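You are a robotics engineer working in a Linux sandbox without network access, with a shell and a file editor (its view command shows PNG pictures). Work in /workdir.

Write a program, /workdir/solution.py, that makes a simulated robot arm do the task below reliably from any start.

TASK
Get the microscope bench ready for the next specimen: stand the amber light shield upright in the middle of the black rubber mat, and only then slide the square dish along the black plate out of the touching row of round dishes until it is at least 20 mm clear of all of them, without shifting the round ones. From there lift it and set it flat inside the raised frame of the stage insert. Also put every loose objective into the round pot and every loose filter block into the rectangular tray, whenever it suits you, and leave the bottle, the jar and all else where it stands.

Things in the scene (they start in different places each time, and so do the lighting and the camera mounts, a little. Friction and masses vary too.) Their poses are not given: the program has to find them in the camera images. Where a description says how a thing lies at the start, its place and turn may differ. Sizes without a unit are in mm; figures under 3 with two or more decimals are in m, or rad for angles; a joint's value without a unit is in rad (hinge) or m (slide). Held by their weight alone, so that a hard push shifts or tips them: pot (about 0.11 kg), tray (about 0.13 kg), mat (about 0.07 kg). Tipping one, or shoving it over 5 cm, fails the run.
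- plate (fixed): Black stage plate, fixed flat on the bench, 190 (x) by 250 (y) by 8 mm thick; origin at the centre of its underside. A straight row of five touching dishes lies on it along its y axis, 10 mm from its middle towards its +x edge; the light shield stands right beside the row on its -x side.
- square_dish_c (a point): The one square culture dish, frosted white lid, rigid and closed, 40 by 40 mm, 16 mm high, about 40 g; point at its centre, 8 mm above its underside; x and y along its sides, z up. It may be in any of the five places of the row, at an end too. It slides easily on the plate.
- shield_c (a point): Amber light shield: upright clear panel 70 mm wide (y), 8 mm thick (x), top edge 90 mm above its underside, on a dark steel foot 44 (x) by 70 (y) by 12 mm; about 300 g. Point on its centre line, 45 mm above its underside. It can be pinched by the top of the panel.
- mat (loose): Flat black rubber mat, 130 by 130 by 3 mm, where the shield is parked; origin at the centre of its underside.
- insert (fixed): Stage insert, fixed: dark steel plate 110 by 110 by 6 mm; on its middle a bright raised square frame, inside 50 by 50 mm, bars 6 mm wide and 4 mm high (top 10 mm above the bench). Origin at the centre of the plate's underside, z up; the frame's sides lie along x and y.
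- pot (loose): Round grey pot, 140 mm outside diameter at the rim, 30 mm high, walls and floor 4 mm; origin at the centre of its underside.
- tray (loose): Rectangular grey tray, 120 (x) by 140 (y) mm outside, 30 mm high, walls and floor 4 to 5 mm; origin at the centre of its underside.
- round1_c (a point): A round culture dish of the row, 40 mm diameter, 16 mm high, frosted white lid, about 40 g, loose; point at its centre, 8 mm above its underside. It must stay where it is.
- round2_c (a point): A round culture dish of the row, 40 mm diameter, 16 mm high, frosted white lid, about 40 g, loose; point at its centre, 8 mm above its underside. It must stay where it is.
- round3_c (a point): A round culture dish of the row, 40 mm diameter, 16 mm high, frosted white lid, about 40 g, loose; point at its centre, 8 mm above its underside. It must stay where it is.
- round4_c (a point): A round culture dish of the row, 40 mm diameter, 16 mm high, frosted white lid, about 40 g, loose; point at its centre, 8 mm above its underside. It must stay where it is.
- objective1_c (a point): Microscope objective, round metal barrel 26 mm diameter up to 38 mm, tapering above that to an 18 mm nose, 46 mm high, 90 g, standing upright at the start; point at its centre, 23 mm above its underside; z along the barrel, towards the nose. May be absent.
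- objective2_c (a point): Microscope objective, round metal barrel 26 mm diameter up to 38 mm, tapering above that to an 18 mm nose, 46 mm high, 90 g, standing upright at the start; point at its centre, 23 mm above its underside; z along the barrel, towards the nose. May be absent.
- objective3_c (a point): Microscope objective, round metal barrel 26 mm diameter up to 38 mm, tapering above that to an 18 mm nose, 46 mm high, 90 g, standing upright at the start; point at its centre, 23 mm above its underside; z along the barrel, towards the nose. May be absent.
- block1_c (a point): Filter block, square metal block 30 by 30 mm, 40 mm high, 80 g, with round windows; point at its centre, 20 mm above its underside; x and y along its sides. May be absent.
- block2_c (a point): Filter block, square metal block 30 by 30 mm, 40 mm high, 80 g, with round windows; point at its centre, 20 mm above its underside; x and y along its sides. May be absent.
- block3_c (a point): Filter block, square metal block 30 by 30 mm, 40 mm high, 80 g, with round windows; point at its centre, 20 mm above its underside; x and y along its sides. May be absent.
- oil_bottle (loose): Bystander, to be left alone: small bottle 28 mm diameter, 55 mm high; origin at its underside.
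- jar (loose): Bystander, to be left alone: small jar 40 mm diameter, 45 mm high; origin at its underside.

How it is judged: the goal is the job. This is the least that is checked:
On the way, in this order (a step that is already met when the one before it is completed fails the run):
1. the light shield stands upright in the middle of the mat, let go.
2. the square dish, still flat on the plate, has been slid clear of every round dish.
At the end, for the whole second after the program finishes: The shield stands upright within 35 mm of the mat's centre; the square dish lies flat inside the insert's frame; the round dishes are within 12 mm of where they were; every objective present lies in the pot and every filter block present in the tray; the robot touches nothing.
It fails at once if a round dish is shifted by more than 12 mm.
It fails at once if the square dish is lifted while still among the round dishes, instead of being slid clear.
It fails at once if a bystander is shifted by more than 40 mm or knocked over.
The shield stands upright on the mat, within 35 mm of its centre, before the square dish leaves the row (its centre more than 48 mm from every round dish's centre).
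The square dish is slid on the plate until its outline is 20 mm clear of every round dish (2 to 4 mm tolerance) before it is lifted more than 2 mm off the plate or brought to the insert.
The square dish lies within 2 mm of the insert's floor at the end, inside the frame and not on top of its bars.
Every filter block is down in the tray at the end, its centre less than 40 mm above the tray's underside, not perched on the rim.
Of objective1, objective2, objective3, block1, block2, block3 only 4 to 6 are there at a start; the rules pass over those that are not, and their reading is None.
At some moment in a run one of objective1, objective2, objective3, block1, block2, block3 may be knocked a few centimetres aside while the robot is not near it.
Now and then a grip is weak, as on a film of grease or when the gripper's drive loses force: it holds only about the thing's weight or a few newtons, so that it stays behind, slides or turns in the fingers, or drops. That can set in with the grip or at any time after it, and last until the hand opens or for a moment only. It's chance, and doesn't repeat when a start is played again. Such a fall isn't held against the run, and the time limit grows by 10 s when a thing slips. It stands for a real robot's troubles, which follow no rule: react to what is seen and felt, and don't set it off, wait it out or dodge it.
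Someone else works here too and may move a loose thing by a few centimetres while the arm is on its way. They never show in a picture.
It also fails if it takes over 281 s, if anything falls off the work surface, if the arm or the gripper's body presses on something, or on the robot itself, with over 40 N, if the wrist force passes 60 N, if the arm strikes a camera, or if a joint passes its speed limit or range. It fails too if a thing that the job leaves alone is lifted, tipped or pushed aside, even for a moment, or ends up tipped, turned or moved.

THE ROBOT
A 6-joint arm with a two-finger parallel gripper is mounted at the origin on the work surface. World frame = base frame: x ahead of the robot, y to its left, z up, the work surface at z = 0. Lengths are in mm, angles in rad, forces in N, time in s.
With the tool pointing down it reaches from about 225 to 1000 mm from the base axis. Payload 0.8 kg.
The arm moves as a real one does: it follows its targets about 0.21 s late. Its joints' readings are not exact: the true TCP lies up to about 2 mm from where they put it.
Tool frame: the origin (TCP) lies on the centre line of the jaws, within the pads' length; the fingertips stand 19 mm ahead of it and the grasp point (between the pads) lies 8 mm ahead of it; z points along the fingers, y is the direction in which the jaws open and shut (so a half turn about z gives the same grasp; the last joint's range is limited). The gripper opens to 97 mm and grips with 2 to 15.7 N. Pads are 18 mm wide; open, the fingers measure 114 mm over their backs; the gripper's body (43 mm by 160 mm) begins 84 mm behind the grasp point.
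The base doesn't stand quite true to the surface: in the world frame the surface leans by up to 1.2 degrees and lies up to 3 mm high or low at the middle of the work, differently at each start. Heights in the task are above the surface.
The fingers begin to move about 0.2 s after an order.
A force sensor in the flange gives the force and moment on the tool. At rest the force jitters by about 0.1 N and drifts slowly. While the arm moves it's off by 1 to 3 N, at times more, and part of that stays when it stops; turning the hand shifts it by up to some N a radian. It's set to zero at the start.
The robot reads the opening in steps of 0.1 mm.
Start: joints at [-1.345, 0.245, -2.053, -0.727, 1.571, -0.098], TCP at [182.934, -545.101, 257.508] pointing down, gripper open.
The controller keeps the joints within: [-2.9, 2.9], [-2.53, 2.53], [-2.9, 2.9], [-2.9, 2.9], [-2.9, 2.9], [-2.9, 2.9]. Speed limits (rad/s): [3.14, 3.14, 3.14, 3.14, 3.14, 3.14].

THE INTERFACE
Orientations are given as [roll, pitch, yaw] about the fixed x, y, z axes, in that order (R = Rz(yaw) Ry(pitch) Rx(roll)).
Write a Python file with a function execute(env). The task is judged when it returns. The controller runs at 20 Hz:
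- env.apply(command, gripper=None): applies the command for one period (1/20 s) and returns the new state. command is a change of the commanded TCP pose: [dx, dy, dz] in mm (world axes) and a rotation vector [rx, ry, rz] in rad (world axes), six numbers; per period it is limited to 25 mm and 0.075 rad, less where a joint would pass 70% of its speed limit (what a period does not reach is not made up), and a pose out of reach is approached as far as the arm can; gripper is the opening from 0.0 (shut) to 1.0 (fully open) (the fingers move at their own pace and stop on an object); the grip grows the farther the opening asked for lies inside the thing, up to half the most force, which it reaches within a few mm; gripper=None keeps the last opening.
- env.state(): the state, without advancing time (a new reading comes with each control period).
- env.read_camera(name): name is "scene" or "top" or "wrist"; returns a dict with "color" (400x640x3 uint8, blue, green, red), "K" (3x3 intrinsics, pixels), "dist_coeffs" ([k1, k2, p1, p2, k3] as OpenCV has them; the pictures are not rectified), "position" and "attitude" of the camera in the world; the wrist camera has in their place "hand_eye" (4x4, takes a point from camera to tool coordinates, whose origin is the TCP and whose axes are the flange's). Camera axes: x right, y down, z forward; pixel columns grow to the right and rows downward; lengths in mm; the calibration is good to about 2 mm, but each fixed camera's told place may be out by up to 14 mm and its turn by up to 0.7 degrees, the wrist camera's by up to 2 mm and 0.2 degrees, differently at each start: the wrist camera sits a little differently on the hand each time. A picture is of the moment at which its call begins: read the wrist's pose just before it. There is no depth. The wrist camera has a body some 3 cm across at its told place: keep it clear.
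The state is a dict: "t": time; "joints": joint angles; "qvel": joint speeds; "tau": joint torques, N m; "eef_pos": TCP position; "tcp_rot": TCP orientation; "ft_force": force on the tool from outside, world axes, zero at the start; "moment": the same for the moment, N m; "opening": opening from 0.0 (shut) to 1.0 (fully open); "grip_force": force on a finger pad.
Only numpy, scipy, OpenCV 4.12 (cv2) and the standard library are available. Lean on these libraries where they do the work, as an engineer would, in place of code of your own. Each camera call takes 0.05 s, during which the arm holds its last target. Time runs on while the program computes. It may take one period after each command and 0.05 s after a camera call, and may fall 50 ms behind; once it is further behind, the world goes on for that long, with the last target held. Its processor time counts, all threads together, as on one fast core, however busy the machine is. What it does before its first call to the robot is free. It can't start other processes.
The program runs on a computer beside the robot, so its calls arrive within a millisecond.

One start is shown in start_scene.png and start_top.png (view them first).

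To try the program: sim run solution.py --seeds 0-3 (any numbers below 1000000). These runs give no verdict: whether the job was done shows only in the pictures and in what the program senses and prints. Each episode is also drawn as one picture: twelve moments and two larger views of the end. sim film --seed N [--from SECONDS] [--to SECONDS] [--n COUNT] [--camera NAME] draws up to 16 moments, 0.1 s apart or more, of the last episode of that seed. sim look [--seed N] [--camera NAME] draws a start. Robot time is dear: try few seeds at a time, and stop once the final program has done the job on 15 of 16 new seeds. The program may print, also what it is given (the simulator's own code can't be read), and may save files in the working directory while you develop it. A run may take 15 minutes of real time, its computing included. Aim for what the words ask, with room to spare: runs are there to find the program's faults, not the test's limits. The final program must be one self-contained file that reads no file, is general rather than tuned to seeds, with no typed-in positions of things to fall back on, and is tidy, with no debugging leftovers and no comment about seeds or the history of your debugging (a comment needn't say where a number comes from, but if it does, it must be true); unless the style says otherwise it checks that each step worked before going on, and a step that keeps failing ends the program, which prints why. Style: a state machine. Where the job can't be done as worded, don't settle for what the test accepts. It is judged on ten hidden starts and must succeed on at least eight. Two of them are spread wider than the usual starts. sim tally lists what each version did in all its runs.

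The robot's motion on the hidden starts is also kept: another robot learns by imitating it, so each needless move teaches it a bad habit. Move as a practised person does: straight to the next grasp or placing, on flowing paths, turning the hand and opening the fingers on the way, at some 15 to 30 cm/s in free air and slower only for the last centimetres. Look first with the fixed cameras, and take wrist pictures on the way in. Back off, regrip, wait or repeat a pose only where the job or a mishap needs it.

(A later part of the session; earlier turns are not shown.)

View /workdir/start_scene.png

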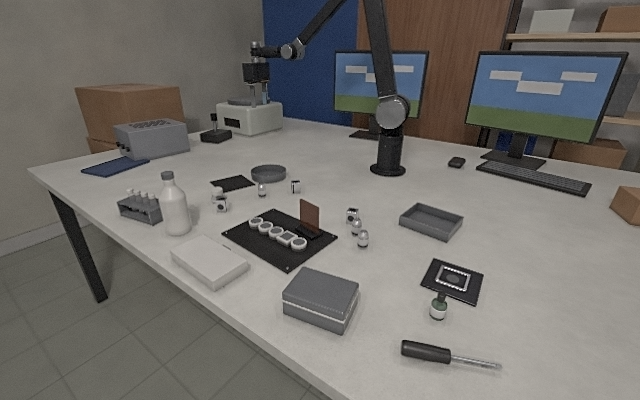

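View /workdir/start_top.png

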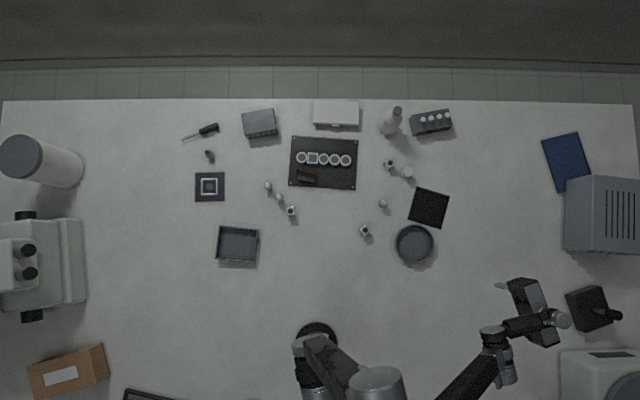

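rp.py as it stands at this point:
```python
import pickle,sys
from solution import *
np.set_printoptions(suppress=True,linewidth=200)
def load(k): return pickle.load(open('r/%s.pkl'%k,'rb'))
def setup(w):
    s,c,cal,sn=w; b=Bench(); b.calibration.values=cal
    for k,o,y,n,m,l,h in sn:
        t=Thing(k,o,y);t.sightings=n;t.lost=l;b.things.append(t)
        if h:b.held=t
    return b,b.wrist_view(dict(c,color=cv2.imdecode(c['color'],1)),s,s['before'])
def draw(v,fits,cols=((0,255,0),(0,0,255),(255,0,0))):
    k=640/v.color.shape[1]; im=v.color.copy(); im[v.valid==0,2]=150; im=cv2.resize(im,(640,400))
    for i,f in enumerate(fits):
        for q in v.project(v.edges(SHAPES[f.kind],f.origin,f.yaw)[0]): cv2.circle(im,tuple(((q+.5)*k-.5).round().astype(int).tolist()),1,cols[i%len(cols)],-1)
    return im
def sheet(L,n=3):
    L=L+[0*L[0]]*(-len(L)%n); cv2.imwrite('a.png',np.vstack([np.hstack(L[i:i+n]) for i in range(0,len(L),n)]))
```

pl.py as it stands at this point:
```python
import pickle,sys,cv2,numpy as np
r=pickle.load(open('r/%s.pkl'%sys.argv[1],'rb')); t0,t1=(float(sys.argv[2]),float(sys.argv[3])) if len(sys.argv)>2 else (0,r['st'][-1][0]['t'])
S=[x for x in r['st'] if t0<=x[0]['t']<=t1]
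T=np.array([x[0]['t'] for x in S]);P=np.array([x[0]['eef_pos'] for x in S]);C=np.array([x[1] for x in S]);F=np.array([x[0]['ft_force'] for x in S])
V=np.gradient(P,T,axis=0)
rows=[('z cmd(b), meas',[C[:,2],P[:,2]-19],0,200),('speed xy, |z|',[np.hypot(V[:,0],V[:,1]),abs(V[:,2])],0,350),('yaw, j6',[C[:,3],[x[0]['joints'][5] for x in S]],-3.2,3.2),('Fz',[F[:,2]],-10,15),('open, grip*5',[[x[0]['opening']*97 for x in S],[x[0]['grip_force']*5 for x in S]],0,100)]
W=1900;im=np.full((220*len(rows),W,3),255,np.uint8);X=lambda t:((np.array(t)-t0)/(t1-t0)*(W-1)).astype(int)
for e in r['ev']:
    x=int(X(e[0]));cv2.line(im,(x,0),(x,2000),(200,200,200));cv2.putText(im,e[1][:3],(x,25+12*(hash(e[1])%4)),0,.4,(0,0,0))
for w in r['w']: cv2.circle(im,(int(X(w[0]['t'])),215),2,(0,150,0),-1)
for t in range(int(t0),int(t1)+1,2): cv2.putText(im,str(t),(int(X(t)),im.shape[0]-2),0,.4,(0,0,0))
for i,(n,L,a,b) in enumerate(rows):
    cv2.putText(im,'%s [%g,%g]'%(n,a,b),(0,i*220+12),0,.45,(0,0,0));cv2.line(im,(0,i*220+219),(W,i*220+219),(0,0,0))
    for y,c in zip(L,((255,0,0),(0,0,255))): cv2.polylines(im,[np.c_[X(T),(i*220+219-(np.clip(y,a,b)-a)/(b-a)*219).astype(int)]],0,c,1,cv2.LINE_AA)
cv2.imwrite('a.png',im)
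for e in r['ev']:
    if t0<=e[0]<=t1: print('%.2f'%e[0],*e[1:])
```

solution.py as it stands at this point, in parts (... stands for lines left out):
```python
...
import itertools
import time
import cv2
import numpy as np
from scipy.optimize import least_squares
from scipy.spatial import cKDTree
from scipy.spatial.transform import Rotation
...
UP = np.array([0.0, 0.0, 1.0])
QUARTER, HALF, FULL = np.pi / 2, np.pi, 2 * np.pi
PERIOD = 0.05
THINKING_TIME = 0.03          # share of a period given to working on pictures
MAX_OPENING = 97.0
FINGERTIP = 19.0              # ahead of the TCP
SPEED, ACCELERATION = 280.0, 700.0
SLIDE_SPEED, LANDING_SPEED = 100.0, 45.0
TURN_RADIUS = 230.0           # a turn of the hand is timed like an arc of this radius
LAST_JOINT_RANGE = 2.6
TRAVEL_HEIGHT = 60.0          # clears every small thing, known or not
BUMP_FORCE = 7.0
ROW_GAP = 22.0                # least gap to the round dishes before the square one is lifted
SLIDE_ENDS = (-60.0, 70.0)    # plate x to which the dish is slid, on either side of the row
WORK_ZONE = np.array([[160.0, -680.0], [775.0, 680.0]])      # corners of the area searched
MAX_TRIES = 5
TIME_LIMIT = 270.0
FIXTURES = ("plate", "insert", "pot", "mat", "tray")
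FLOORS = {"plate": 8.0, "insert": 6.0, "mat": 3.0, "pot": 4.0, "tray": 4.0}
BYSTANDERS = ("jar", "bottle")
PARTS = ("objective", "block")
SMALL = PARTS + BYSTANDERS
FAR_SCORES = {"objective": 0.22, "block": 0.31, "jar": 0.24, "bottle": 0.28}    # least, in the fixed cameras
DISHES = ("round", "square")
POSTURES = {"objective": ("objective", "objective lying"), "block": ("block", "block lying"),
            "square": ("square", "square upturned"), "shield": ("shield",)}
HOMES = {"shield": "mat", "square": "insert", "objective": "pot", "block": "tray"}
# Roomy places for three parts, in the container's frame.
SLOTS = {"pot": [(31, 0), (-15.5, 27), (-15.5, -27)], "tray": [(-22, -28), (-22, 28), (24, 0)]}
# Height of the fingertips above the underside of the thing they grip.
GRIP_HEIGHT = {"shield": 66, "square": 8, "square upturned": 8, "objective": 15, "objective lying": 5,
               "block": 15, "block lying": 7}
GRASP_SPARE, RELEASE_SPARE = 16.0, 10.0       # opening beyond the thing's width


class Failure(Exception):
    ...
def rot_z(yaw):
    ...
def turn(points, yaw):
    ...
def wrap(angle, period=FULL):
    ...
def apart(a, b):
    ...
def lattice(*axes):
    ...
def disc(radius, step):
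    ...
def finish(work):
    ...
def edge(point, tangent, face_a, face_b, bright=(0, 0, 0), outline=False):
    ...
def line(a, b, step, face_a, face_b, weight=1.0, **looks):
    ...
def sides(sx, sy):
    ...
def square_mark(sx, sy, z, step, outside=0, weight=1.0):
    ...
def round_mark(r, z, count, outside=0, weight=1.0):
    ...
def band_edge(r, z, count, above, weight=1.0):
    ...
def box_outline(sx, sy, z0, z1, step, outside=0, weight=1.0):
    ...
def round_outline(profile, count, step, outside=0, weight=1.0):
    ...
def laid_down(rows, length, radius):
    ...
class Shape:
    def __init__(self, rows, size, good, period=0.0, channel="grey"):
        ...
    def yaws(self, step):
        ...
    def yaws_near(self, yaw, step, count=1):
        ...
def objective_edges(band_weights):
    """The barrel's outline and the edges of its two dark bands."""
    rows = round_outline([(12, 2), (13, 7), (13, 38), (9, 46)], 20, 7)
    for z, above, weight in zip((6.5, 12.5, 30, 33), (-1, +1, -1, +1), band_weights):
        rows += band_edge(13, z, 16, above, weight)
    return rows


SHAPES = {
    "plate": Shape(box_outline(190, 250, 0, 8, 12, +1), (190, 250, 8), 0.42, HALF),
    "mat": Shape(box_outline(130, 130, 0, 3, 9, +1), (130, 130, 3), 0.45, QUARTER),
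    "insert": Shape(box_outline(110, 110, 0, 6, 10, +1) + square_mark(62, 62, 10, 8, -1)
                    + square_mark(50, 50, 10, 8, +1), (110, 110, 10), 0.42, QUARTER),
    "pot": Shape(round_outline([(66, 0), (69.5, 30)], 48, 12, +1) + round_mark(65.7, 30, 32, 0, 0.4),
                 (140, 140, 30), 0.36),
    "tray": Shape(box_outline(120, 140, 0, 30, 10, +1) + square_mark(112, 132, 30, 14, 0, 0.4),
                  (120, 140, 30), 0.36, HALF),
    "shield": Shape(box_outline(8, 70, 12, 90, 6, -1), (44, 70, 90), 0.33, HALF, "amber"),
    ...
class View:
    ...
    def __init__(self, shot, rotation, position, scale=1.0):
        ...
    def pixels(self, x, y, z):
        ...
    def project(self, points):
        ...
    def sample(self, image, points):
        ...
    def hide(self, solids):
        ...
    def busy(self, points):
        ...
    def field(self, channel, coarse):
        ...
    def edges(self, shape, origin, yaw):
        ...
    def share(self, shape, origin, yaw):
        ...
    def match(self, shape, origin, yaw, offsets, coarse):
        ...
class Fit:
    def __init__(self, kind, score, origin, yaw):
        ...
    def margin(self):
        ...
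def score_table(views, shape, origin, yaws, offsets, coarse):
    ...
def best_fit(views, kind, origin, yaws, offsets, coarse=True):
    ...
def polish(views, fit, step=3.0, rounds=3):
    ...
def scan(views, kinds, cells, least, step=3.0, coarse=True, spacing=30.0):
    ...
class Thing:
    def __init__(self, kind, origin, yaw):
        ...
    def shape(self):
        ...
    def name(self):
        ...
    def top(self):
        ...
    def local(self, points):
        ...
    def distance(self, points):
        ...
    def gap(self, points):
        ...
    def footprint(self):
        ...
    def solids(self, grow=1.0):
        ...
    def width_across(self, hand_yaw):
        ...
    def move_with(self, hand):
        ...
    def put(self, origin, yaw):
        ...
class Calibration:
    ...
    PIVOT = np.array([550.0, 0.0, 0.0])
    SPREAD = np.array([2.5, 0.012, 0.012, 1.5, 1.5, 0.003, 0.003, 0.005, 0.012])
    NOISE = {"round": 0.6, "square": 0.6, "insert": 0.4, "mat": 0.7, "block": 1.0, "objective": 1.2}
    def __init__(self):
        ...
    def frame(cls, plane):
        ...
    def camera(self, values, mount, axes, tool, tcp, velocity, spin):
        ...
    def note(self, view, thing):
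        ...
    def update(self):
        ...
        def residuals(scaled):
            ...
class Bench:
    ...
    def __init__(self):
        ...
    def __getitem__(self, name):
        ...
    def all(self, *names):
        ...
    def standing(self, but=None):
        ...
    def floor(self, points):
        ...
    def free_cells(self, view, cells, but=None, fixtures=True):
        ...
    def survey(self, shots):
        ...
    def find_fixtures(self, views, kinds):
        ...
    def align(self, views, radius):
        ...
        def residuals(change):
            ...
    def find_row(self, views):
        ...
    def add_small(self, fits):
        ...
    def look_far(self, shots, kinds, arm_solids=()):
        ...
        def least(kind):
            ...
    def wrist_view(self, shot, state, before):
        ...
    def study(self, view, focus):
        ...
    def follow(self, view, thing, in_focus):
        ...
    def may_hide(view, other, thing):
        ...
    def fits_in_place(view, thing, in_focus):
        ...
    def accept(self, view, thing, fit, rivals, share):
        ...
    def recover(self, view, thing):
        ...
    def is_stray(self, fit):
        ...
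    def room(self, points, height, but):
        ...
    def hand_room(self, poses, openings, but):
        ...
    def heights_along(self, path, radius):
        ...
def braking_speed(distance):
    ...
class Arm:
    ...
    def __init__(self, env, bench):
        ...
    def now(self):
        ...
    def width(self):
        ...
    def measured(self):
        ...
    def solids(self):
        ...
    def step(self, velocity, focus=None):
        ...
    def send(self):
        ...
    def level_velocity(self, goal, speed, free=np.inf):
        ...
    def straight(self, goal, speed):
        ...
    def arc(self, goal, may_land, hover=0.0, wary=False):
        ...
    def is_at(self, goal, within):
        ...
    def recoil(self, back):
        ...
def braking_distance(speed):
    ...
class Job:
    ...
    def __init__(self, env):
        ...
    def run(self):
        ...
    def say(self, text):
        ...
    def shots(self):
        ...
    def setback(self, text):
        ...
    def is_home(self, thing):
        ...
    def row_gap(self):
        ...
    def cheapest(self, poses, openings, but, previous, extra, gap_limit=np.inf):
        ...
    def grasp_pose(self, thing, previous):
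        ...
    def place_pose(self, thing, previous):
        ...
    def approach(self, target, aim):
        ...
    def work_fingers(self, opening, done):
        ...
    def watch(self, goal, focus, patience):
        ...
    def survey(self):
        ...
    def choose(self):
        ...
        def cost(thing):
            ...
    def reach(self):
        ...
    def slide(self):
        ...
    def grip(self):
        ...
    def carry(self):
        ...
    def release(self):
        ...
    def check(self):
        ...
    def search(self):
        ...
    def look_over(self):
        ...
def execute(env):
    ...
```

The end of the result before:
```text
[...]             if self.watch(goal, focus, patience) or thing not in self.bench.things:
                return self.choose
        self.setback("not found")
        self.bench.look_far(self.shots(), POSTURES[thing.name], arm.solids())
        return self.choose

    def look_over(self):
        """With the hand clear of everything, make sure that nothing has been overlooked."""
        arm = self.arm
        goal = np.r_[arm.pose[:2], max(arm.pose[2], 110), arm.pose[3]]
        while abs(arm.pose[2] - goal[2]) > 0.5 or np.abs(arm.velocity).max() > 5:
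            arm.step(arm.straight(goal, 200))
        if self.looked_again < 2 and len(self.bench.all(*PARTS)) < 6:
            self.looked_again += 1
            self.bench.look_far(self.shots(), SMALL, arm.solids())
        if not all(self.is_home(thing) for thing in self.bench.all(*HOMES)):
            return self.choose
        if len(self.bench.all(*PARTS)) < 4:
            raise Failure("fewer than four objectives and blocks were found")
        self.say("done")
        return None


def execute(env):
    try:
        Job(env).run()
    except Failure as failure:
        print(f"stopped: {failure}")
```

```bash
cd /workdir && cat > t16.py <<'E'
from rp import *
import os
# score of objectives at known (later confirmed) places vs. view angle
for k in (0,2):
    r=load(k)
    first=[t for t in r['w'][0][3] if t[0] in SMALL]
    print(k,[(t[0],t[1].round()) for t in first]); print([(t[0],t[1].round()) for t in r['end'] if t[0] in SMALL])
E
python3 t16.py; python3 pl.py 7 30 38
```

```text
0 [('block', array([ 531., -203.,    0.])), ('objective', array([665., 166.,   0.])), ('jar', array([ 621., -366.,    0.])), ('objective', array([533., 188.,   0.])), ('objective', array([ 424., -337.,    0.])), ('bottle', array([643., 420.,   0.]))]
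[('block', array([ 454., -492.,    4.])), ('objective', array([247., 334.,   4.])), ('jar', array([ 628., -381.,    0.])), ('objective', array([325., 337.,   4.])), ('bottle', array([652., 408.,   0.]))]
2 [('block', array([576., 349.,   0.])), ('bottle', array([663., 378.,   0.])), ('block', array([ 637., -216.,    0.])), ('objective', array([ 581., -182.,    0.])), ('objective', array([423., 188.,   0.])), ('block', array([ 470., -128.,    0.])), ('jar', array([ 677., -354.,    0.]))]
[('block', array([367., 313.,   4.])), ('bottle', array([659., 376.,   0.])), ('block', array([367., 281.,   4.])), ('objective', array([447., 487.,   4.])), ('block', array([325., 318.,   4.])), ('jar', array([ 672., -358.,    0.]))]
30.33 release block [5.551e+02 3.826e+02 2.030e+01 2.000e-01] 30.5
30.63 check block [5.555e+02 3.829e+02 1.940e+01 2.000e-01] 38.1
30.68 choose block [5.555e+02 3.829e+02 1.930e+01 2.000e-01] 39.6
30.68 reach objective [5.555e+02 3.829e+02 1.930e+01 2.000e-01] 39.6
32.63 grip objective [5.960e+02 2.814e+02 1.680e+01 2.000e-01] 50.0
33.13 carry objective [5.961e+02 2.813e+02 1.580e+01 2.000e-01] 25.7
35.63 release objective [4.735e+02 2.477e+02 3.050e+01 2.000e-01] 25.8
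35.93 check objective [4.732e+02 2.488e+02 3.080e+01 2.000e-01] 33.2
35.98 choose objective [4.728e+02 2.487e+02 3.090e+01 2.000e-01] 34.8
35.98 reach objective [4.728e+02 2.487e+02 3.090e+01 2.000e-01] 34.8
```

```bash
cd /workdir && cat > t17.py <<'E'
from rp import *
r=load(7)
L=[]
for w in r['w']:
    if 33<w[0]['t']<36.6:
        b,v=setup(w); ts=[t for t in b.things if t.kind in('pot','objective','objective lying')]
        im=draw(v,ts); cv2.putText(im,'%.2f'%w[0]['t'],(5,20),0,.6,(0,255,255)); L.append(im)
        print('%.2f'%w[0]['t'],[(t[0],t[1].round(1),t[3],t[4],t[6]) for t in w[3] if t[0] in('pot','objective')])
sheet(L[:9])
for s in r['st']:
    if 34.6<s[0]['t']<36.3: print('%.2f'%s[0]['t'],s[0]['eef_pos'].round(1),s[1].round(1),s[0]['ft_force'].round(1),s[0]['moment'].round(2),round(s[0]['grip_force'],1),s[4])
E
python3 t17.py
```

View /workdir/a.png

```text
33.18 [('pot', array([420.3, 251.2,   0. ]), 5, 0, False), ('objective', array([480.2, -17. ,   0. ]), 12, 0, False), ('objective', array([407.6, 224.9,   4. ]), 18, 0, False), ('objective', array([596.1, 281.3,   0.8]), 10, 0, True)]
33.58 [('pot', array([420.3, 251.2,   0. ]), 5, 0, False), ('objective', array([480.2, -17. ,   0. ]), 12, 0, False), ('objective', array([407.6, 224.9,   4. ]), 18, 0, False), ('objective', array([588.2, 278.4,  27.2]), 10, 0, True)]
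33.83 [('pot', array([420.3, 251.2,   0. ]), 5, 0, False), ('objective', array([480.2, -17. ,   0. ]), 12, 0, False), ('objective', array([407.6, 224.9,   4. ]), 18, 0, False), ('objective', array([549.1, 267.1,  71.5]), 10, 0, True)]
34.08 [('pot', array([420.3, 251.2,   0. ]), 5, 0, False), ('objective', array([480.2, -17. ,   0. ]), 12, 0, False), ('objective', array([407.6, 224.9,   4. ]), 18, 0, False), ('objective', array([492.7, 255.3,  89.6]), 10, 0, True)]
34.48 [('pot', array([439.8, 247.1,   0. ]), 6, 0, False), ('objective', array([481. , -15.5,   0. ]), 13, 0, False), ('objective', array([427.1, 220.8,   4. ]), 18, 0, False), ('objective', array([459.4, 247.1,  75.7]), 10, 0, True)]
34.88 [('pot', array([437.3, 247.3,   0. ]), 7, 0, False), ('objective', array([481. , -15.5,   0. ]), 13, 0, False), ('objective', array([427.1, 220.8,   4. ]), 18, 0, False), ('objective', array([467.6, 247.6,  83.1]), 10, 0, True)]
35.23 [('pot', array([438.5, 246.6,   0. ]), 8, 0, False), ('objective', array([481. , -15.5,   0. ]), 14, 0, False), ('objective', array([427.1, 220.8,   4. ]), 18, 0, False), ('objective', array([472.3, 247.7,  52.1]), 10, 0, True)]
35.98 [('pot', array([440.3, 248.1,   0. ]), 9, 0, False), ('objective', array([481. , -15.5,   0. ]), 14, 0, False), ('objective', array([427.1, 220.8,   4. ]), 18, 0, False), ('objective', array([473.2, 248.8,   4. ]), 10, 0, False)]
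36.58 [('pot', array([443. , 248.8,   0. ]), 10, 0, False), ('objective', array([481. , -15.5,   0. ]), 14, 0, False), ('objective', array([427.1, 220.8,   4. ]), 18, 0, False), ('objective', array([473.9, 245.4,   4. ]), 11, 0, False)]
34.63 [462.8 247.6 107.9] [468.6 247.3 101.7   0.2] [-0.3 -1.1 -1.9] [-0.   -0.01 -0.01] 7.8 True
34.68 [465.1 247.9 110.3] [468.3 247.3  99.4   0.2] [-0.1 -1.9 -1.2] [ 0.   -0.01  0.  ] 7.8 True
34.73 [466.9 248.1 112.7] [468.3 247.3  95.3   0.2] [-0.3 -1.6 -0.6] [-0.   -0.04 -0.01] 7.8 True
34.78 [468.1 248.2 114.1] [468.3 247.3  90.8   0.2] [-0.4 -2.1 -0.2] [ 0.01 -0.02 -0.  ] 7.8 True
34.83 [468.4 248.  114.2] [468.3 247.3  86.3   0.2] [-0.3 -2.1 -0.8] [-0.02  0.02  0.  ] 7.8 True
34.88 [469.3 248.1 114.6] [468.3 247.3  79.5   0.2] [-0.4 -2.2 -0.3] [ 0. -0. -0.] 7.8 True
34.98 [471.6 248.5 110.9] [468.6 246.4  69.8   0.2] [-1.  -2.2 -0.3] [-0.01  0.01 -0.  ] 7.8 True
35.03 [472.4 248.6 107. ] [468.5 246.5  63.3   0.2] [-1.4 -2.3  0.2] [-0.01  0.01 -0.  ] 7.8 True
35.08 [473.4 248.6 102.3] [468.5 246.6  56.8   0.2] [-1.4 -2.2 -1.2] [-0.03 -0.   -0.02] 7.8 True
35.13 [474.  248.6  96.6] [468.5 246.6  50.3   0.2] [-1.1 -1.7 -0.4] [-0.   -0.01 -0.  ] 7.8 True
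35.18 [473.8 248.3  90.1] [468.5 246.6  44.4   0.2] [-0.6 -1.8 -0.9] [-0.01  0.   -0.01] 7.8 True
35.23 [473.5 248.   83.6] [468.5 246.6  36.9   0.2] [-0.2 -1.7 -1.2] [-0.    0.02 -0.  ] 7.8 True
35.33 [473.2 247.8  70.8] [470.2 248.   31.    0.2] [-0.2 -1.2 -1.1] [ 0.01 -0.    0.01] 7.8 True
35.38 [472.9 247.6  65.2] [470.3 248.1  28.    0.2] [-0.3 -1.9  0.5] [-0.01  0.   -0.02] 7.8 True
35.43 [472.7 247.6  60.1] [470.3 248.1  25.5   0.2] [-0.  -2.4 -0.3] [-0.03 -0.   -0.02] 7.8 True
35.48 [472.6 247.5  55.4] [470.3 248.1  23.2   0.2] [-0.4 -2.5 -1.7] [-0.03 -0.01 -0.  ] 7.8 True
35.53 [472.4 247.5  51.3] [470.3 248.1  21.    0.2] [ 0.2 -2.2 -0.6] [-0.01  0.01 -0.01] 7.8 True
35.58 [472.3 247.5  47.8] [470.3 248.1  19.2   0.2] [-3.6 -2.8  4.3] [-0.18  0.29 -0.01] 12.4 True
35.63 [474.2 247.9  47. ] [470.3 248.1  18.3   0.2] [-6.1 -5.7 26.8] [-1.13  0.78 -0.06] 19.4 True
35.68 [475.6 247.8  46.5] [470.3 248.1  31.5   0.2] [-4.7 -6.4 33.3] [-1.55  0.42 -0.09] 21.6 False
35.73 [476.3 247.6  46.2] [470.3 248.1  31.5   0.2] [-2.  -7.2 32.5] [-1.6  -0.01 -0.07] 21.0 False
35.78 [476.2 247.6  46.2] [470.3 248.1  31.5   0.2] [-2. -7. 31.] [-1.47  0.05 -0.08] 20.8 False
35.83 [475.5 247.7  46.5] [470.3 248.1  31.5   0.2] [-3.2 -4.5 26.5] [-0.84  0.13 -0.07] 20.8 False
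35.88 [474.5 248.9  47. ] [470.3 248.1  31.5   0.2] [-1.5  2.1 20. ] [0.54 0.06 0.01] 10.1 False
35.93 [473.9 249.   47.3] [470.3 248.1  31.5   0.2] [-1.6  0.6 16.6] [0.38 0.04 0.  ] 8.5 False
35.98 [473.5 248.9  47.4] [470.3 248.1  35.4   0.2] [-2.8  1.  16.5] [ 0.32  0.27 -0.03] 8.3 False
36.08 [472.8 248.3  47.8] [470.3 248.1  43.3   0.2] [ 1.5 -0.7  6.6] [ 0.12 -0.45  0.03] 3.3 False
36.13 [471.9 247.8  48. ] [470.3 248.1  50.3   0.2] [ 0.9 -1.4  0.9] [-0.03 -0.23  0.01] 0.7 False
36.18 [470.7 247.4  49.2] [470.3 246.3  59.1   0.2] [-0.1 -1.8 -1.1] [-0.02 -0.01 -0.02] 0.0 False
36.23 [470.4 247.2  53. ] [470.5 242.8  67.6   0.2] [-0.1 -1.8 -0.9] [ 0.01 -0.02  0.  ] 0.0 False
36.28 [470.4 247.1  59. ] [470.7 237.6  75.    0.2] [ 0.2 -0.8 -1.7] [ 0.01  0.01 -0.02] 0.0 False
```

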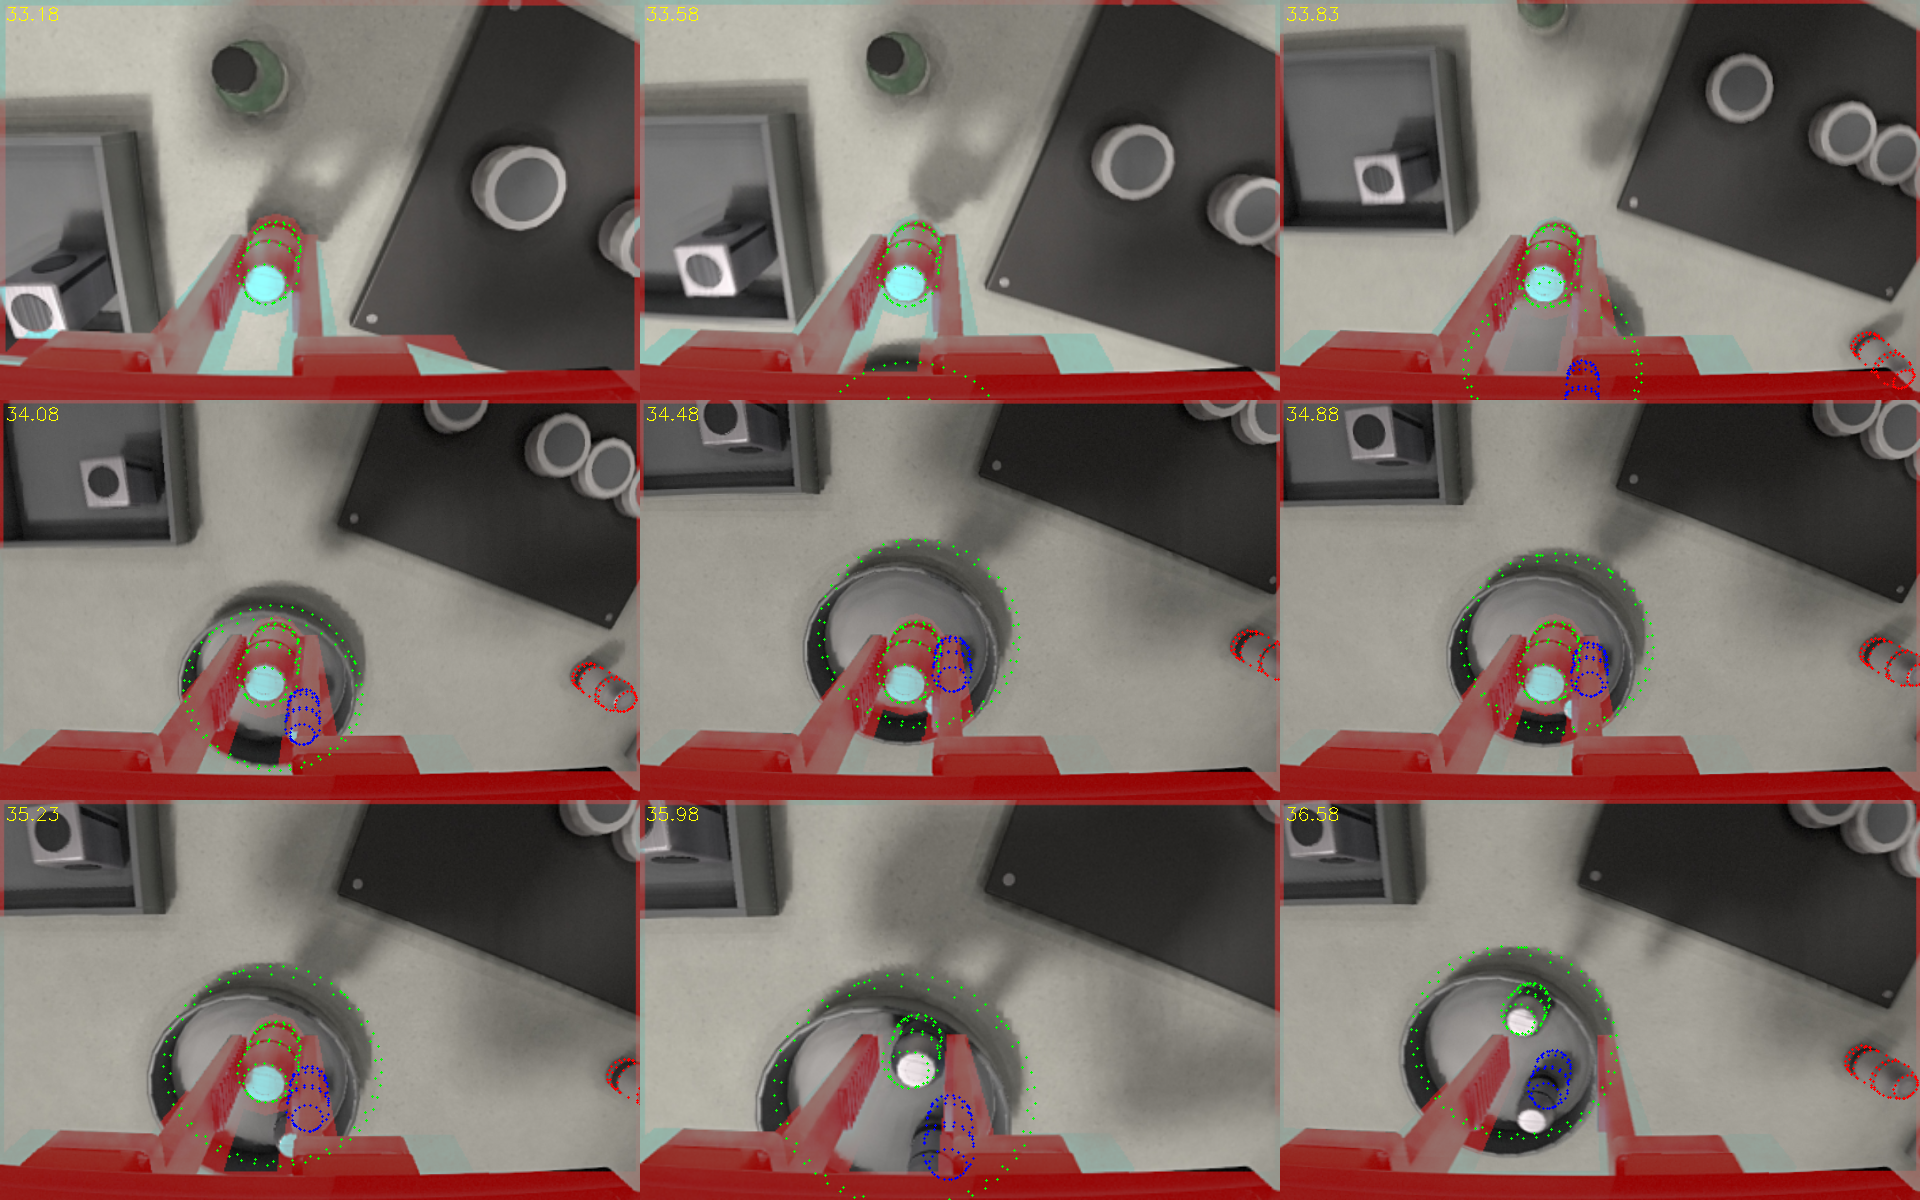

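```bash
cd /workdir && mkdir -p keep && cp r/*.pkl keep/ && cat > t18.py <<'E'
from rp import *
import solution as S, sys
def mk(kind,rows): 
    o=SHAPES[kind]; return Shape(rows,o.size,o.good,o.period)
V={'pot':{
 'old':SHAPES['pot'],
 'rim':mk('pot',round_outline([(66,0),(69.5,30)],48,12,0,0.5)+round_mark(69.5,30,48,0,0.7)+round_mark(65.7,30,48,0,1.0)),
 'rim2':mk('pot',round_outline([(66,0),(69.5,30)],48,12,+1,0.7)+round_mark(69.5,30,48,0,0.5)+round_mark(65.7,30,48,0,1.0)),
 'rim3':mk('pot',round_outline([(66,0),(69.5,30)],48,12,0,1)+round_mark(65.7,30,48,0,1.0)),
 'rim4':mk('pot',round_outline([(66,0),(69.5,30)],48,12,0,.7)+round_mark(65.7,30,48,0,1.0)+round_mark(62,4,48,0,.5)),
},'tray':{
 'old':SHAPES['tray'],
 'rim':mk('tray',box_outline(120,140,0,30,10,0,.5)+square_mark(120,140,30,10,0,.7)+square_mark(112,132,30,10,0,1)),
 'rim2':mk('tray',box_outline(120,140,0,30,10,1,.7)+square_mark(120,140,30,10,0,.5)+square_mark(112,132,30,10,0,1)),
 'rim3':mk('tray',box_outline(120,140,0,30,10,0,1)+square_mark(112,132,30,10,0,1)),
}}
out={}
for k in range(8):
    r=pickle.load(open('keep/%d.pkl'%k,'rb'))
    for w in r['w'][3:]:
        b,v=setup(w)
        for kind in V:
            t=b[kind]; SHAPES[kind]=V[kind]['old']
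            if v.share(t.shape,t.origin,t.yaw)<.45: continue
            for n,s in V[kind].items():
                SHAPES[kind]=s
                f=polish([v],best_fit([v],kind,t.origin,s.yaws_near(t.yaw,3),disc(48,3)))
                # best rival >12mm away
                off=disc(48,3); off=off[np.linalg.norm(off+t.origin-f.origin,axis=1)>12]
                g=polish([v],best_fit([v],kind,t.origin,s.yaws_near(t.yaw,3),off))
                out.setdefault((kind,n,k),[]).append((w[0]['t'],*f.origin[:2],f.score,g.score if apart(g.origin,f.origin)>7 else 0))
            SHAPES[kind]=V[kind]['old']
pickle.dump(out,open('o18.pkl','wb'))
for kind in V:
  for n in V[kind]:
    A=[np.array(out[kind,n,k]) for k in range(8)]
    dev=np.concatenate([np.linalg.norm(a[:,1:3]-np.median(np.array(out[kind,'rim',k])[:,1:3],0),axis=1) for k,a in enumerate(A)]); A=np.vstack(A)
    print(kind,n,len(A),'dev>6:',(dev>6).sum(),'med dev %.1f'%np.median(dev),'score',np.percentile(A[:,3],[2,10,50]).round(2),'rival',np.percentile(A[:,4],[50,90,98]).round(2),'margin',np.percentile(A[:,3]-A[:,4],[2,10,50]).round(2))
E
time python3 t18.py
```

```text
pot old 214 dev>6: 29 med dev 3.1 score [0.39 0.42 0.52] rival [0.37 0.43 0.47] margin [-0.02  0.04  0.15]
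pot rim 214 dev>6: 12 med dev 0.7 score [0.36 0.47 0.59] rival [0.35 0.4  0.44] margin [-0.01  0.1   0.24]
pot rim2 214 dev>6: 23 med dev 0.8 score [0.36 0.44 0.53] rival [0.35 0.4  0.44] margin [0.   0.05 0.18]
pot rim3 214 dev>6: 3 med dev 0.8 score [0.4  0.49 0.59] rival [0.35 0.4  0.44] margin [0.06 0.11 0.24]
pot rim4 214 dev>6: 8 med dev 0.8 score [0.37 0.44 0.54] rival [0.34 0.39 0.42] margin [0.04 0.1  0.2 ]
tray old 176 dev>6: 19 med dev 2.7 score [0.46 0.52 0.63] rival [0.48 0.56 0.62] margin [-0.04  0.04  0.15]
tray rim 176 dev>6: 6 med dev 0.8 score [0.44 0.53 0.64] rival [0.45 0.52 0.57] margin [0.01 0.08 0.19]
tray rim2 176 dev>6: 8 med dev 1.1 score [0.44 0.53 0.63] rival [0.46 0.53 0.58] margin [-0.02  0.06  0.17]
tray rim3 176 dev>6: 9 med dev 0.9 score [0.45 0.54 0.66] rival [0.45 0.52 0.58] margin [0.01 0.1  0.2 ]

real	0m50.925s
user	0m50.573s
sys	0m0.733s
```

```bash
cd /workdir && cat t14.py; python3 - <<'E'
import pickle,numpy as np
np.set_printoptions(suppress=True,linewidth=200)
out=pickle.load(open('o18.pkl','rb'))
for kind,n in(('pot','rim3'),('tray','rim3'),('tray','rim')):
  for k in range(8):
    a=np.array(out[kind,n,k]); d=a[:,1:3]-np.median(a[:,1:3],0)
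    for r,e in zip(a,d):
        if np.hypot(*e)>4: print(kind,n,k,r.round(2),e.round(1))
E
```

```text
from rp import *
import glob
F=[pickle.load(open(f,'rb')) for f in sorted(glob.glob('f/*.pkl'))]+[[d['top'],d['scene']] for d in (pickle.load(open(f'd/p{i}.pkl','rb')) for i in range(6))]
OUT=pickle.load(open('fx.pkl','rb'))
from multiprocessing import Pool
def f(i):
    b=Bench();t=time.time();b.survey(F[i]); old=dict((k,o) for k,o,y in OUT[i][2])
    return i,round(time.time()-t,1),[round(apart(b[k].origin,old[k])) for k in FIXTURES+('shield','square')],b['tray'].origin.round(),[len(b.all(k)) for k in SMALL]
for x in Pool(4).map(f,range(len(F))): print(*x)
pot rim3 2 [ 34.38 401.75 469.28   0.41   0.44] [-15.  -12.9]
pot rim3 3 [   3.52  436.98 -368.71    0.54    0.39] [3.8 6.2]
pot rim3 4 [  30.42  451.59 -398.91    0.39    0.4 ] [25.1  5.1]
pot rim3 7 [  5.38 425.27 251.56   0.58   0.39] [ 1.8 -4.2]
pot rim3 7 [  5.78 425.27 250.81   0.61   0.42] [ 1.8 -5. ]
pot rim3 7 [  6.83 424.89 250.81   0.53   0.37] [ 1.4 -5. ]
pot rim3 7 [  7.43 424.14 250.43   0.62   0.41] [ 0.6 -5.4]
tray rim3 3 [   3.92  389.23 -169.33    0.53    0.4 ] [4.1 5.1]
tray rim3 3 [   4.17  389.48 -172.58    0.63    0.49] [4.4 1.9]
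tray rim3 3 [   4.37  389.23 -172.58    0.65    0.48] [4.1 1.9]
tray rim3 3 [  20.62  380.98 -175.96    0.54    0.41] [-4.1 -1.5]
tray rim3 3 [  21.27  385.48 -181.58    0.5     0.31] [ 0.4 -7.1]
tray rim3 3 [  31.92  389.6  -174.83    0.43    0.4 ] [ 4.5 -0.4]
tray rim3 3 [  32.52  389.85 -178.58    0.5     0.37] [ 4.8 -4.1]
tray rim3 3 [  45.12  400.98 -171.96    0.49    0.43] [15.9  2.5]
tray rim3 5 [   7.6   541.68 -376.87    0.42    0.43] [ 1.1 13.6]
tray rim3 5 [  23.7   541.8  -386.62    0.66    0.59] [1.2 3.9]
tray rim3 5 [  25.35  544.68 -376.12    0.59    0.59] [ 4.1 14.4]
tray rim3 5 [  34.75  544.3  -376.87    0.56    0.56] [ 3.8 13.6]
tray rim3 6 [   3.48  340.6  -319.3     0.67    0.53] [4.5 0.1]
tray rim3 6 [  47.93  336.85 -323.68    0.71    0.47] [ 0.8 -4.2]
tray rim3 7 [ 28.53 563.81 411.52   0.37   0.36] [-1.9 -6.6]
tray rim3 7 [ 29.13 564.93 422.27   0.58   0.41] [-0.8  4.1]
tray rim3 7 [ 32.13 584.81 412.27   0.43   0.43] [19.1 -5.9]
tray rim 3 [   3.92  389.6  -172.71    0.53    0.4 ] [4.1 1.8]
tray rim 3 [   4.17  389.48 -172.58    0.63    0.47] [4.  1.9]
tray rim 3 [   4.37  389.23 -172.58    0.65    0.47] [3.8 1.9]
tray rim 3 [  20.62  380.98 -175.96    0.54    0.41] [-4.5 -1.5]
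tray rim 3 [  21.02  385.48 -178.58    0.5     0.33] [ 0.  -4.1]
tray rim 3 [  21.27  386.23 -190.21    0.45    0.44] [  0.8 -15.8]
tray rim 3 [  45.12  399.48 -172.33    0.45    0.45] [14.   2.1]
tray rim 5 [   7.6   522.18 -373.49    0.4     0.47] [-18.4  16.2]
tray rim 5 [  25.35  543.55 -379.87    0.52    0.57] [3.  9.9]
tray rim 6 [   3.48  340.6  -319.3     0.66    0.52] [4.5 0.4]
tray rim 6 [  47.93  336.85 -323.68    0.64    0.39] [ 0.8 -4. ]
tray rim 7 [ 28.53 572.81 386.4    0.41   0.38] [  7.1 -31.8]
tray rim 7 [ 31.03 569.81 418.9    0.57   0.52] [4.1 0.8]
tray rim 7 [ 32.13 587.81 397.27   0.44   0.44] [ 22.1 -20.9]
tray rim 7 [ 50.58 566.18 414.02   0.58   0.45] [ 0.5 -4.1]
```

```bash
cd /workdir && python3 t14.py > o14_old.txt; cp solution.py v_prev.py; python3 - <<'E'
s=open('solution.py').read()
a='''    "pot": Shape(round_outline([(66, 0), (69.5, 30)], 48, 12, +1) + round_mark(65.7, 30, 32, 0, 0.4),
                 (140, 140, 30), 0.36),
    "tray": Shape(box_outline(120, 140, 0, 30, 10, +1) + square_mark(112, 132, 30, 14, 0, 0.4),
                  (120, 140, 30), 0.36, HALF),
'''
b='''    "pot": Shape(round_outline([(66, 0), (69.5, 30)], 48, 12) + round_mark(65.7, 30, 48), (140, 140, 30), 0.42),
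    "tray": Shape(box_outline(120, 140, 0, 30, 10) + square_mark(112, 132, 30, 10), (120, 140, 30), 0.45, HALF),
'''
assert a in s
open('solution.py','w').write(s.replace(a,b))
E
python3 t14.py > o14_new.txt; paste o14_old.txt o14_new.txt
```

```text
0 2.3 [2, 2, 2, 3, 2, 2, 2] [573. 420.   0.] [3, 3, 1, 1]	0 2.4 [0, 0, 1, 0, 2, 0, 0] [573. 422.   0.] [3, 3, 1, 1]
1 2.3 [0, 0, 0, 0, 0, 0, 0] [484. 470.   0.] [3, 3, 1, 1]	1 2.0 [4, 4, 16, 4, 4, 4, 4] [481. 474.   0.] [3, 3, 1, 1]
2 2.7 [1, 0, 0, 0, 1, 0, 1] [ 381. -377.    0.] [1, 3, 1, 1]	2 2.3 [1, 1, 1, 1, 1, 1, 1] [ 382. -378.    0.] [1, 3, 1, 1]
3 2.1 [0, 1, 0, 0, 0, 1, 0] [323. 308.   0.] [1, 3, 1, 1]	3 1.9 [9, 11, 12, 9, 14, 8, 9] [320. 294.   0.] [1, 3, 1, 1]
4 2.3 [0, 1, 0, 0, 0, 0, 0] [425. 357.   0.] [3, 3, 1, 1]	4 2.4 [1, 2, 2, 1, 4, 2, 1] [428. 356.   0.] [3, 3, 1, 1]
5 2.3 [0, 1, 1, 0, 0, 0, 0] [290. 318.   0.] [2, 3, 1, 1]	5 2.0 [3, 5, 19, 5, 4, 3, 3] [292. 315.   0.] [3, 1, 1, 1]
6 2.9 [1, 1, 1, 1, 1, 1, 1] [499. 471.   0.] [2, 2, 0, 1]	6 2.7 [1, 0, 17, 1, 1, 1, 1] [499. 469.   0.] [2, 2, 1, 1]
7 2.4 [1, 1, 0, 1, 0, 1, 1] [493. 396.   0.] [3, 3, 1, 1]	7 2.1 [1, 1, 0, 1, 1, 1, 1] [494. 396.   0.] [3, 3, 1, 1]
8 2.4 [1, 1, 3, 1, 1, 1, 1] [369. 297.   0.] [3, 2, 1, 0]	8 2.2 [6, 3, 18, 3, 19, 4, 6] [388. 293.   0.] [4, 0, 1, 0]
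9 2.9 [0, 1, 1, 0, 1, 0, 0] [550. 439.   0.] [3, 3, 1, 1]	9 3.0 [5, 4, 4, 3, 6, 5, 5] [546. 434.   0.] [3, 3, 1, 1]
10 1.9 [3, 3, 3, 4, 3, 3, 3] [ 420. -454.    0.] [2, 2, 1, 1]	10 1.8 [11, 13, 19, 18, 17, 11, 11] [ 422. -468.    0.] [2, 2, 0, 1]
11 1.9 [0, 0, 1, 1, 0, 0, 0] [ 423. -466.    0.] [2, 2, 1, 1]	11 2.3 [2, 1, 1, 2, 2, 1, 2] [ 425. -467.    0.] [2, 2, 1, 1]
12 2.2 [3, 3, 3, 3, 3, 2, 3] [494. 316.   0.] [1, 3, 0, 1]	12 2.2 [20, 22, 30, 22, 28, 18, 20] [475. 333.   0.] [1, 3, 0, 1]
13 2.2 [0, 0, 1, 0, 1, 0, 0] [502. 392.   0.] [3, 3, 1, 1]	13 2.5 [7, 10, 29, 9, 11, 8, 7] [494. 384.   0.] [3, 3, 1, 1]
14 2.4 [1, 1, 1, 1, 1, 1, 1] [ 444. -464.    0.] [2, 2, 1, 1]	14 2.6 [1, 1, 2, 1, 1, 1, 1] [ 443. -464.    0.] [2, 2, 1, 1]
15 2.0 [0, 0, 0, 0, 0, 0, 0] [462. 141.   0.] [2, 3, 1, 1]	15 2.0 [6, 6, 7, 7, 14, 6, 6] [449. 148.   0.] [2, 3, 1, 1]
16 2.2 [1, 0, 0, 0, 0, 0, 1] [ 499. -473.    0.] [3, 3, 1, 1]	16 1.9 [2, 1, 2, 1, 1, 2, 2] [ 500. -474.    0.] [3, 3, 1, 1]
17 1.8 [1, 1, 3, 1, 3, 1, 1] [ 379. -215.    0.] [1, 3, 1, 1]	17 2.2 [3, 5, 13, 4, 4, 3, 3] [ 381. -218.    0.] [2, 2, 1, 1]
18 2.5 [0, 0, 1, 0, 0, 0, 0] [425. 500.   0.] [3, 3, 1, 1]	18 2.4 [1, 1, 1, 1, 2, 1, 1] [423. 502.   0.] [3, 3, 1, 1]
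19 2.8 [0, 0, 0, 1, 0, 0, 0] [301. 347.   0.] [3, 2, 1, 1]	19 2.8 [0, 0, 1, 0, 0, 1, 0] [300. 346.   0.] [3, 2, 1, 1]
20 3.1 [1, 0, 1, 1, 1, 0, 1] [ 317. -315.    0.] [3, 3, 0, 1]	20 2.9 [1, 0, 0, 1, 0, 1, 1] [ 317. -316.    0.] [3, 3, 0, 1]
21 2.7 [0, 0, 0, 1, 0, 1, 0] [ 472. -453.    0.] [3, 1, 1, 1]	21 2.6 [9, 8, 17, 8, 8, 7, 9] [ 479. -454.    0.] [3, 1, 1, 1]
22 2.4 [0, 1, 1, 1, 0, 0, 0] [ 445. -481.    0.] [2, 3, 1, 1]	22 2.3 [4, 4, 14, 4, 5, 4, 4] [ 444. -476.    0.] [2, 3, 1, 1]
23 3.1 [2, 2, 3, 3, 3, 2, 2] [400. 221.   0.] [3, 3, 1, 1]	23 3.0 [2, 2, 4, 2, 4, 2, 2] [400. 221.   0.] [3, 3, 1, 1]
24 2.7 [1, 2, 1, 1, 1, 1, 1] [507. 483.   0.] [3, 3, 1, 1]	24 2.7 [3, 4, 4, 3, 3, 3, 3] [508. 483.   0.] [3, 3, 1, 1]
25 2.0 [0, 0, 0, 0, 0, 0, 0] [ 428. -494.    0.] [2, 2, 1, 1]	25 1.9 [12, 12, 21, 11, 10, 9, 12] [ 434. -486.    0.] [2, 2, 1, 0]
26 2.2 [1, 0, 1, 0, 1, 0, 1] [ 383. -192.    0.] [3, 3, 1, 1]	26 2.2 [1, 1, 1, 1, 5, 1, 1] [ 386. -188.    0.] [3, 3, 1, 1]
27 1.9 [4, 2, 2, 2, 4, 2, 4] [ 370. -267.    0.] [4, 3, 1, 0]	27 1.8 [3, 5, 11, 4, 4, 4, 3] [ 365. -273.    0.] [3, 3, 1, 1]
28 2.6 [0, 1, 0, 1, 0, 0, 0] [ 343. -247.    0.] [2, 3, 1, 1]	28 2.4 [1, 2, 2, 2, 2, 1, 1] [ 342. -247.    0.] [2, 3, 1, 1]
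29 1.5 [1, 1, 1, 1, 1, 0, 1] [ 466. -134.    0.] [2, 3, 1, 1]	29 1.5 [6, 6, 6, 5, 6, 6, 6] [ 465. -127.    0.] [2, 3, 1, 1]
```

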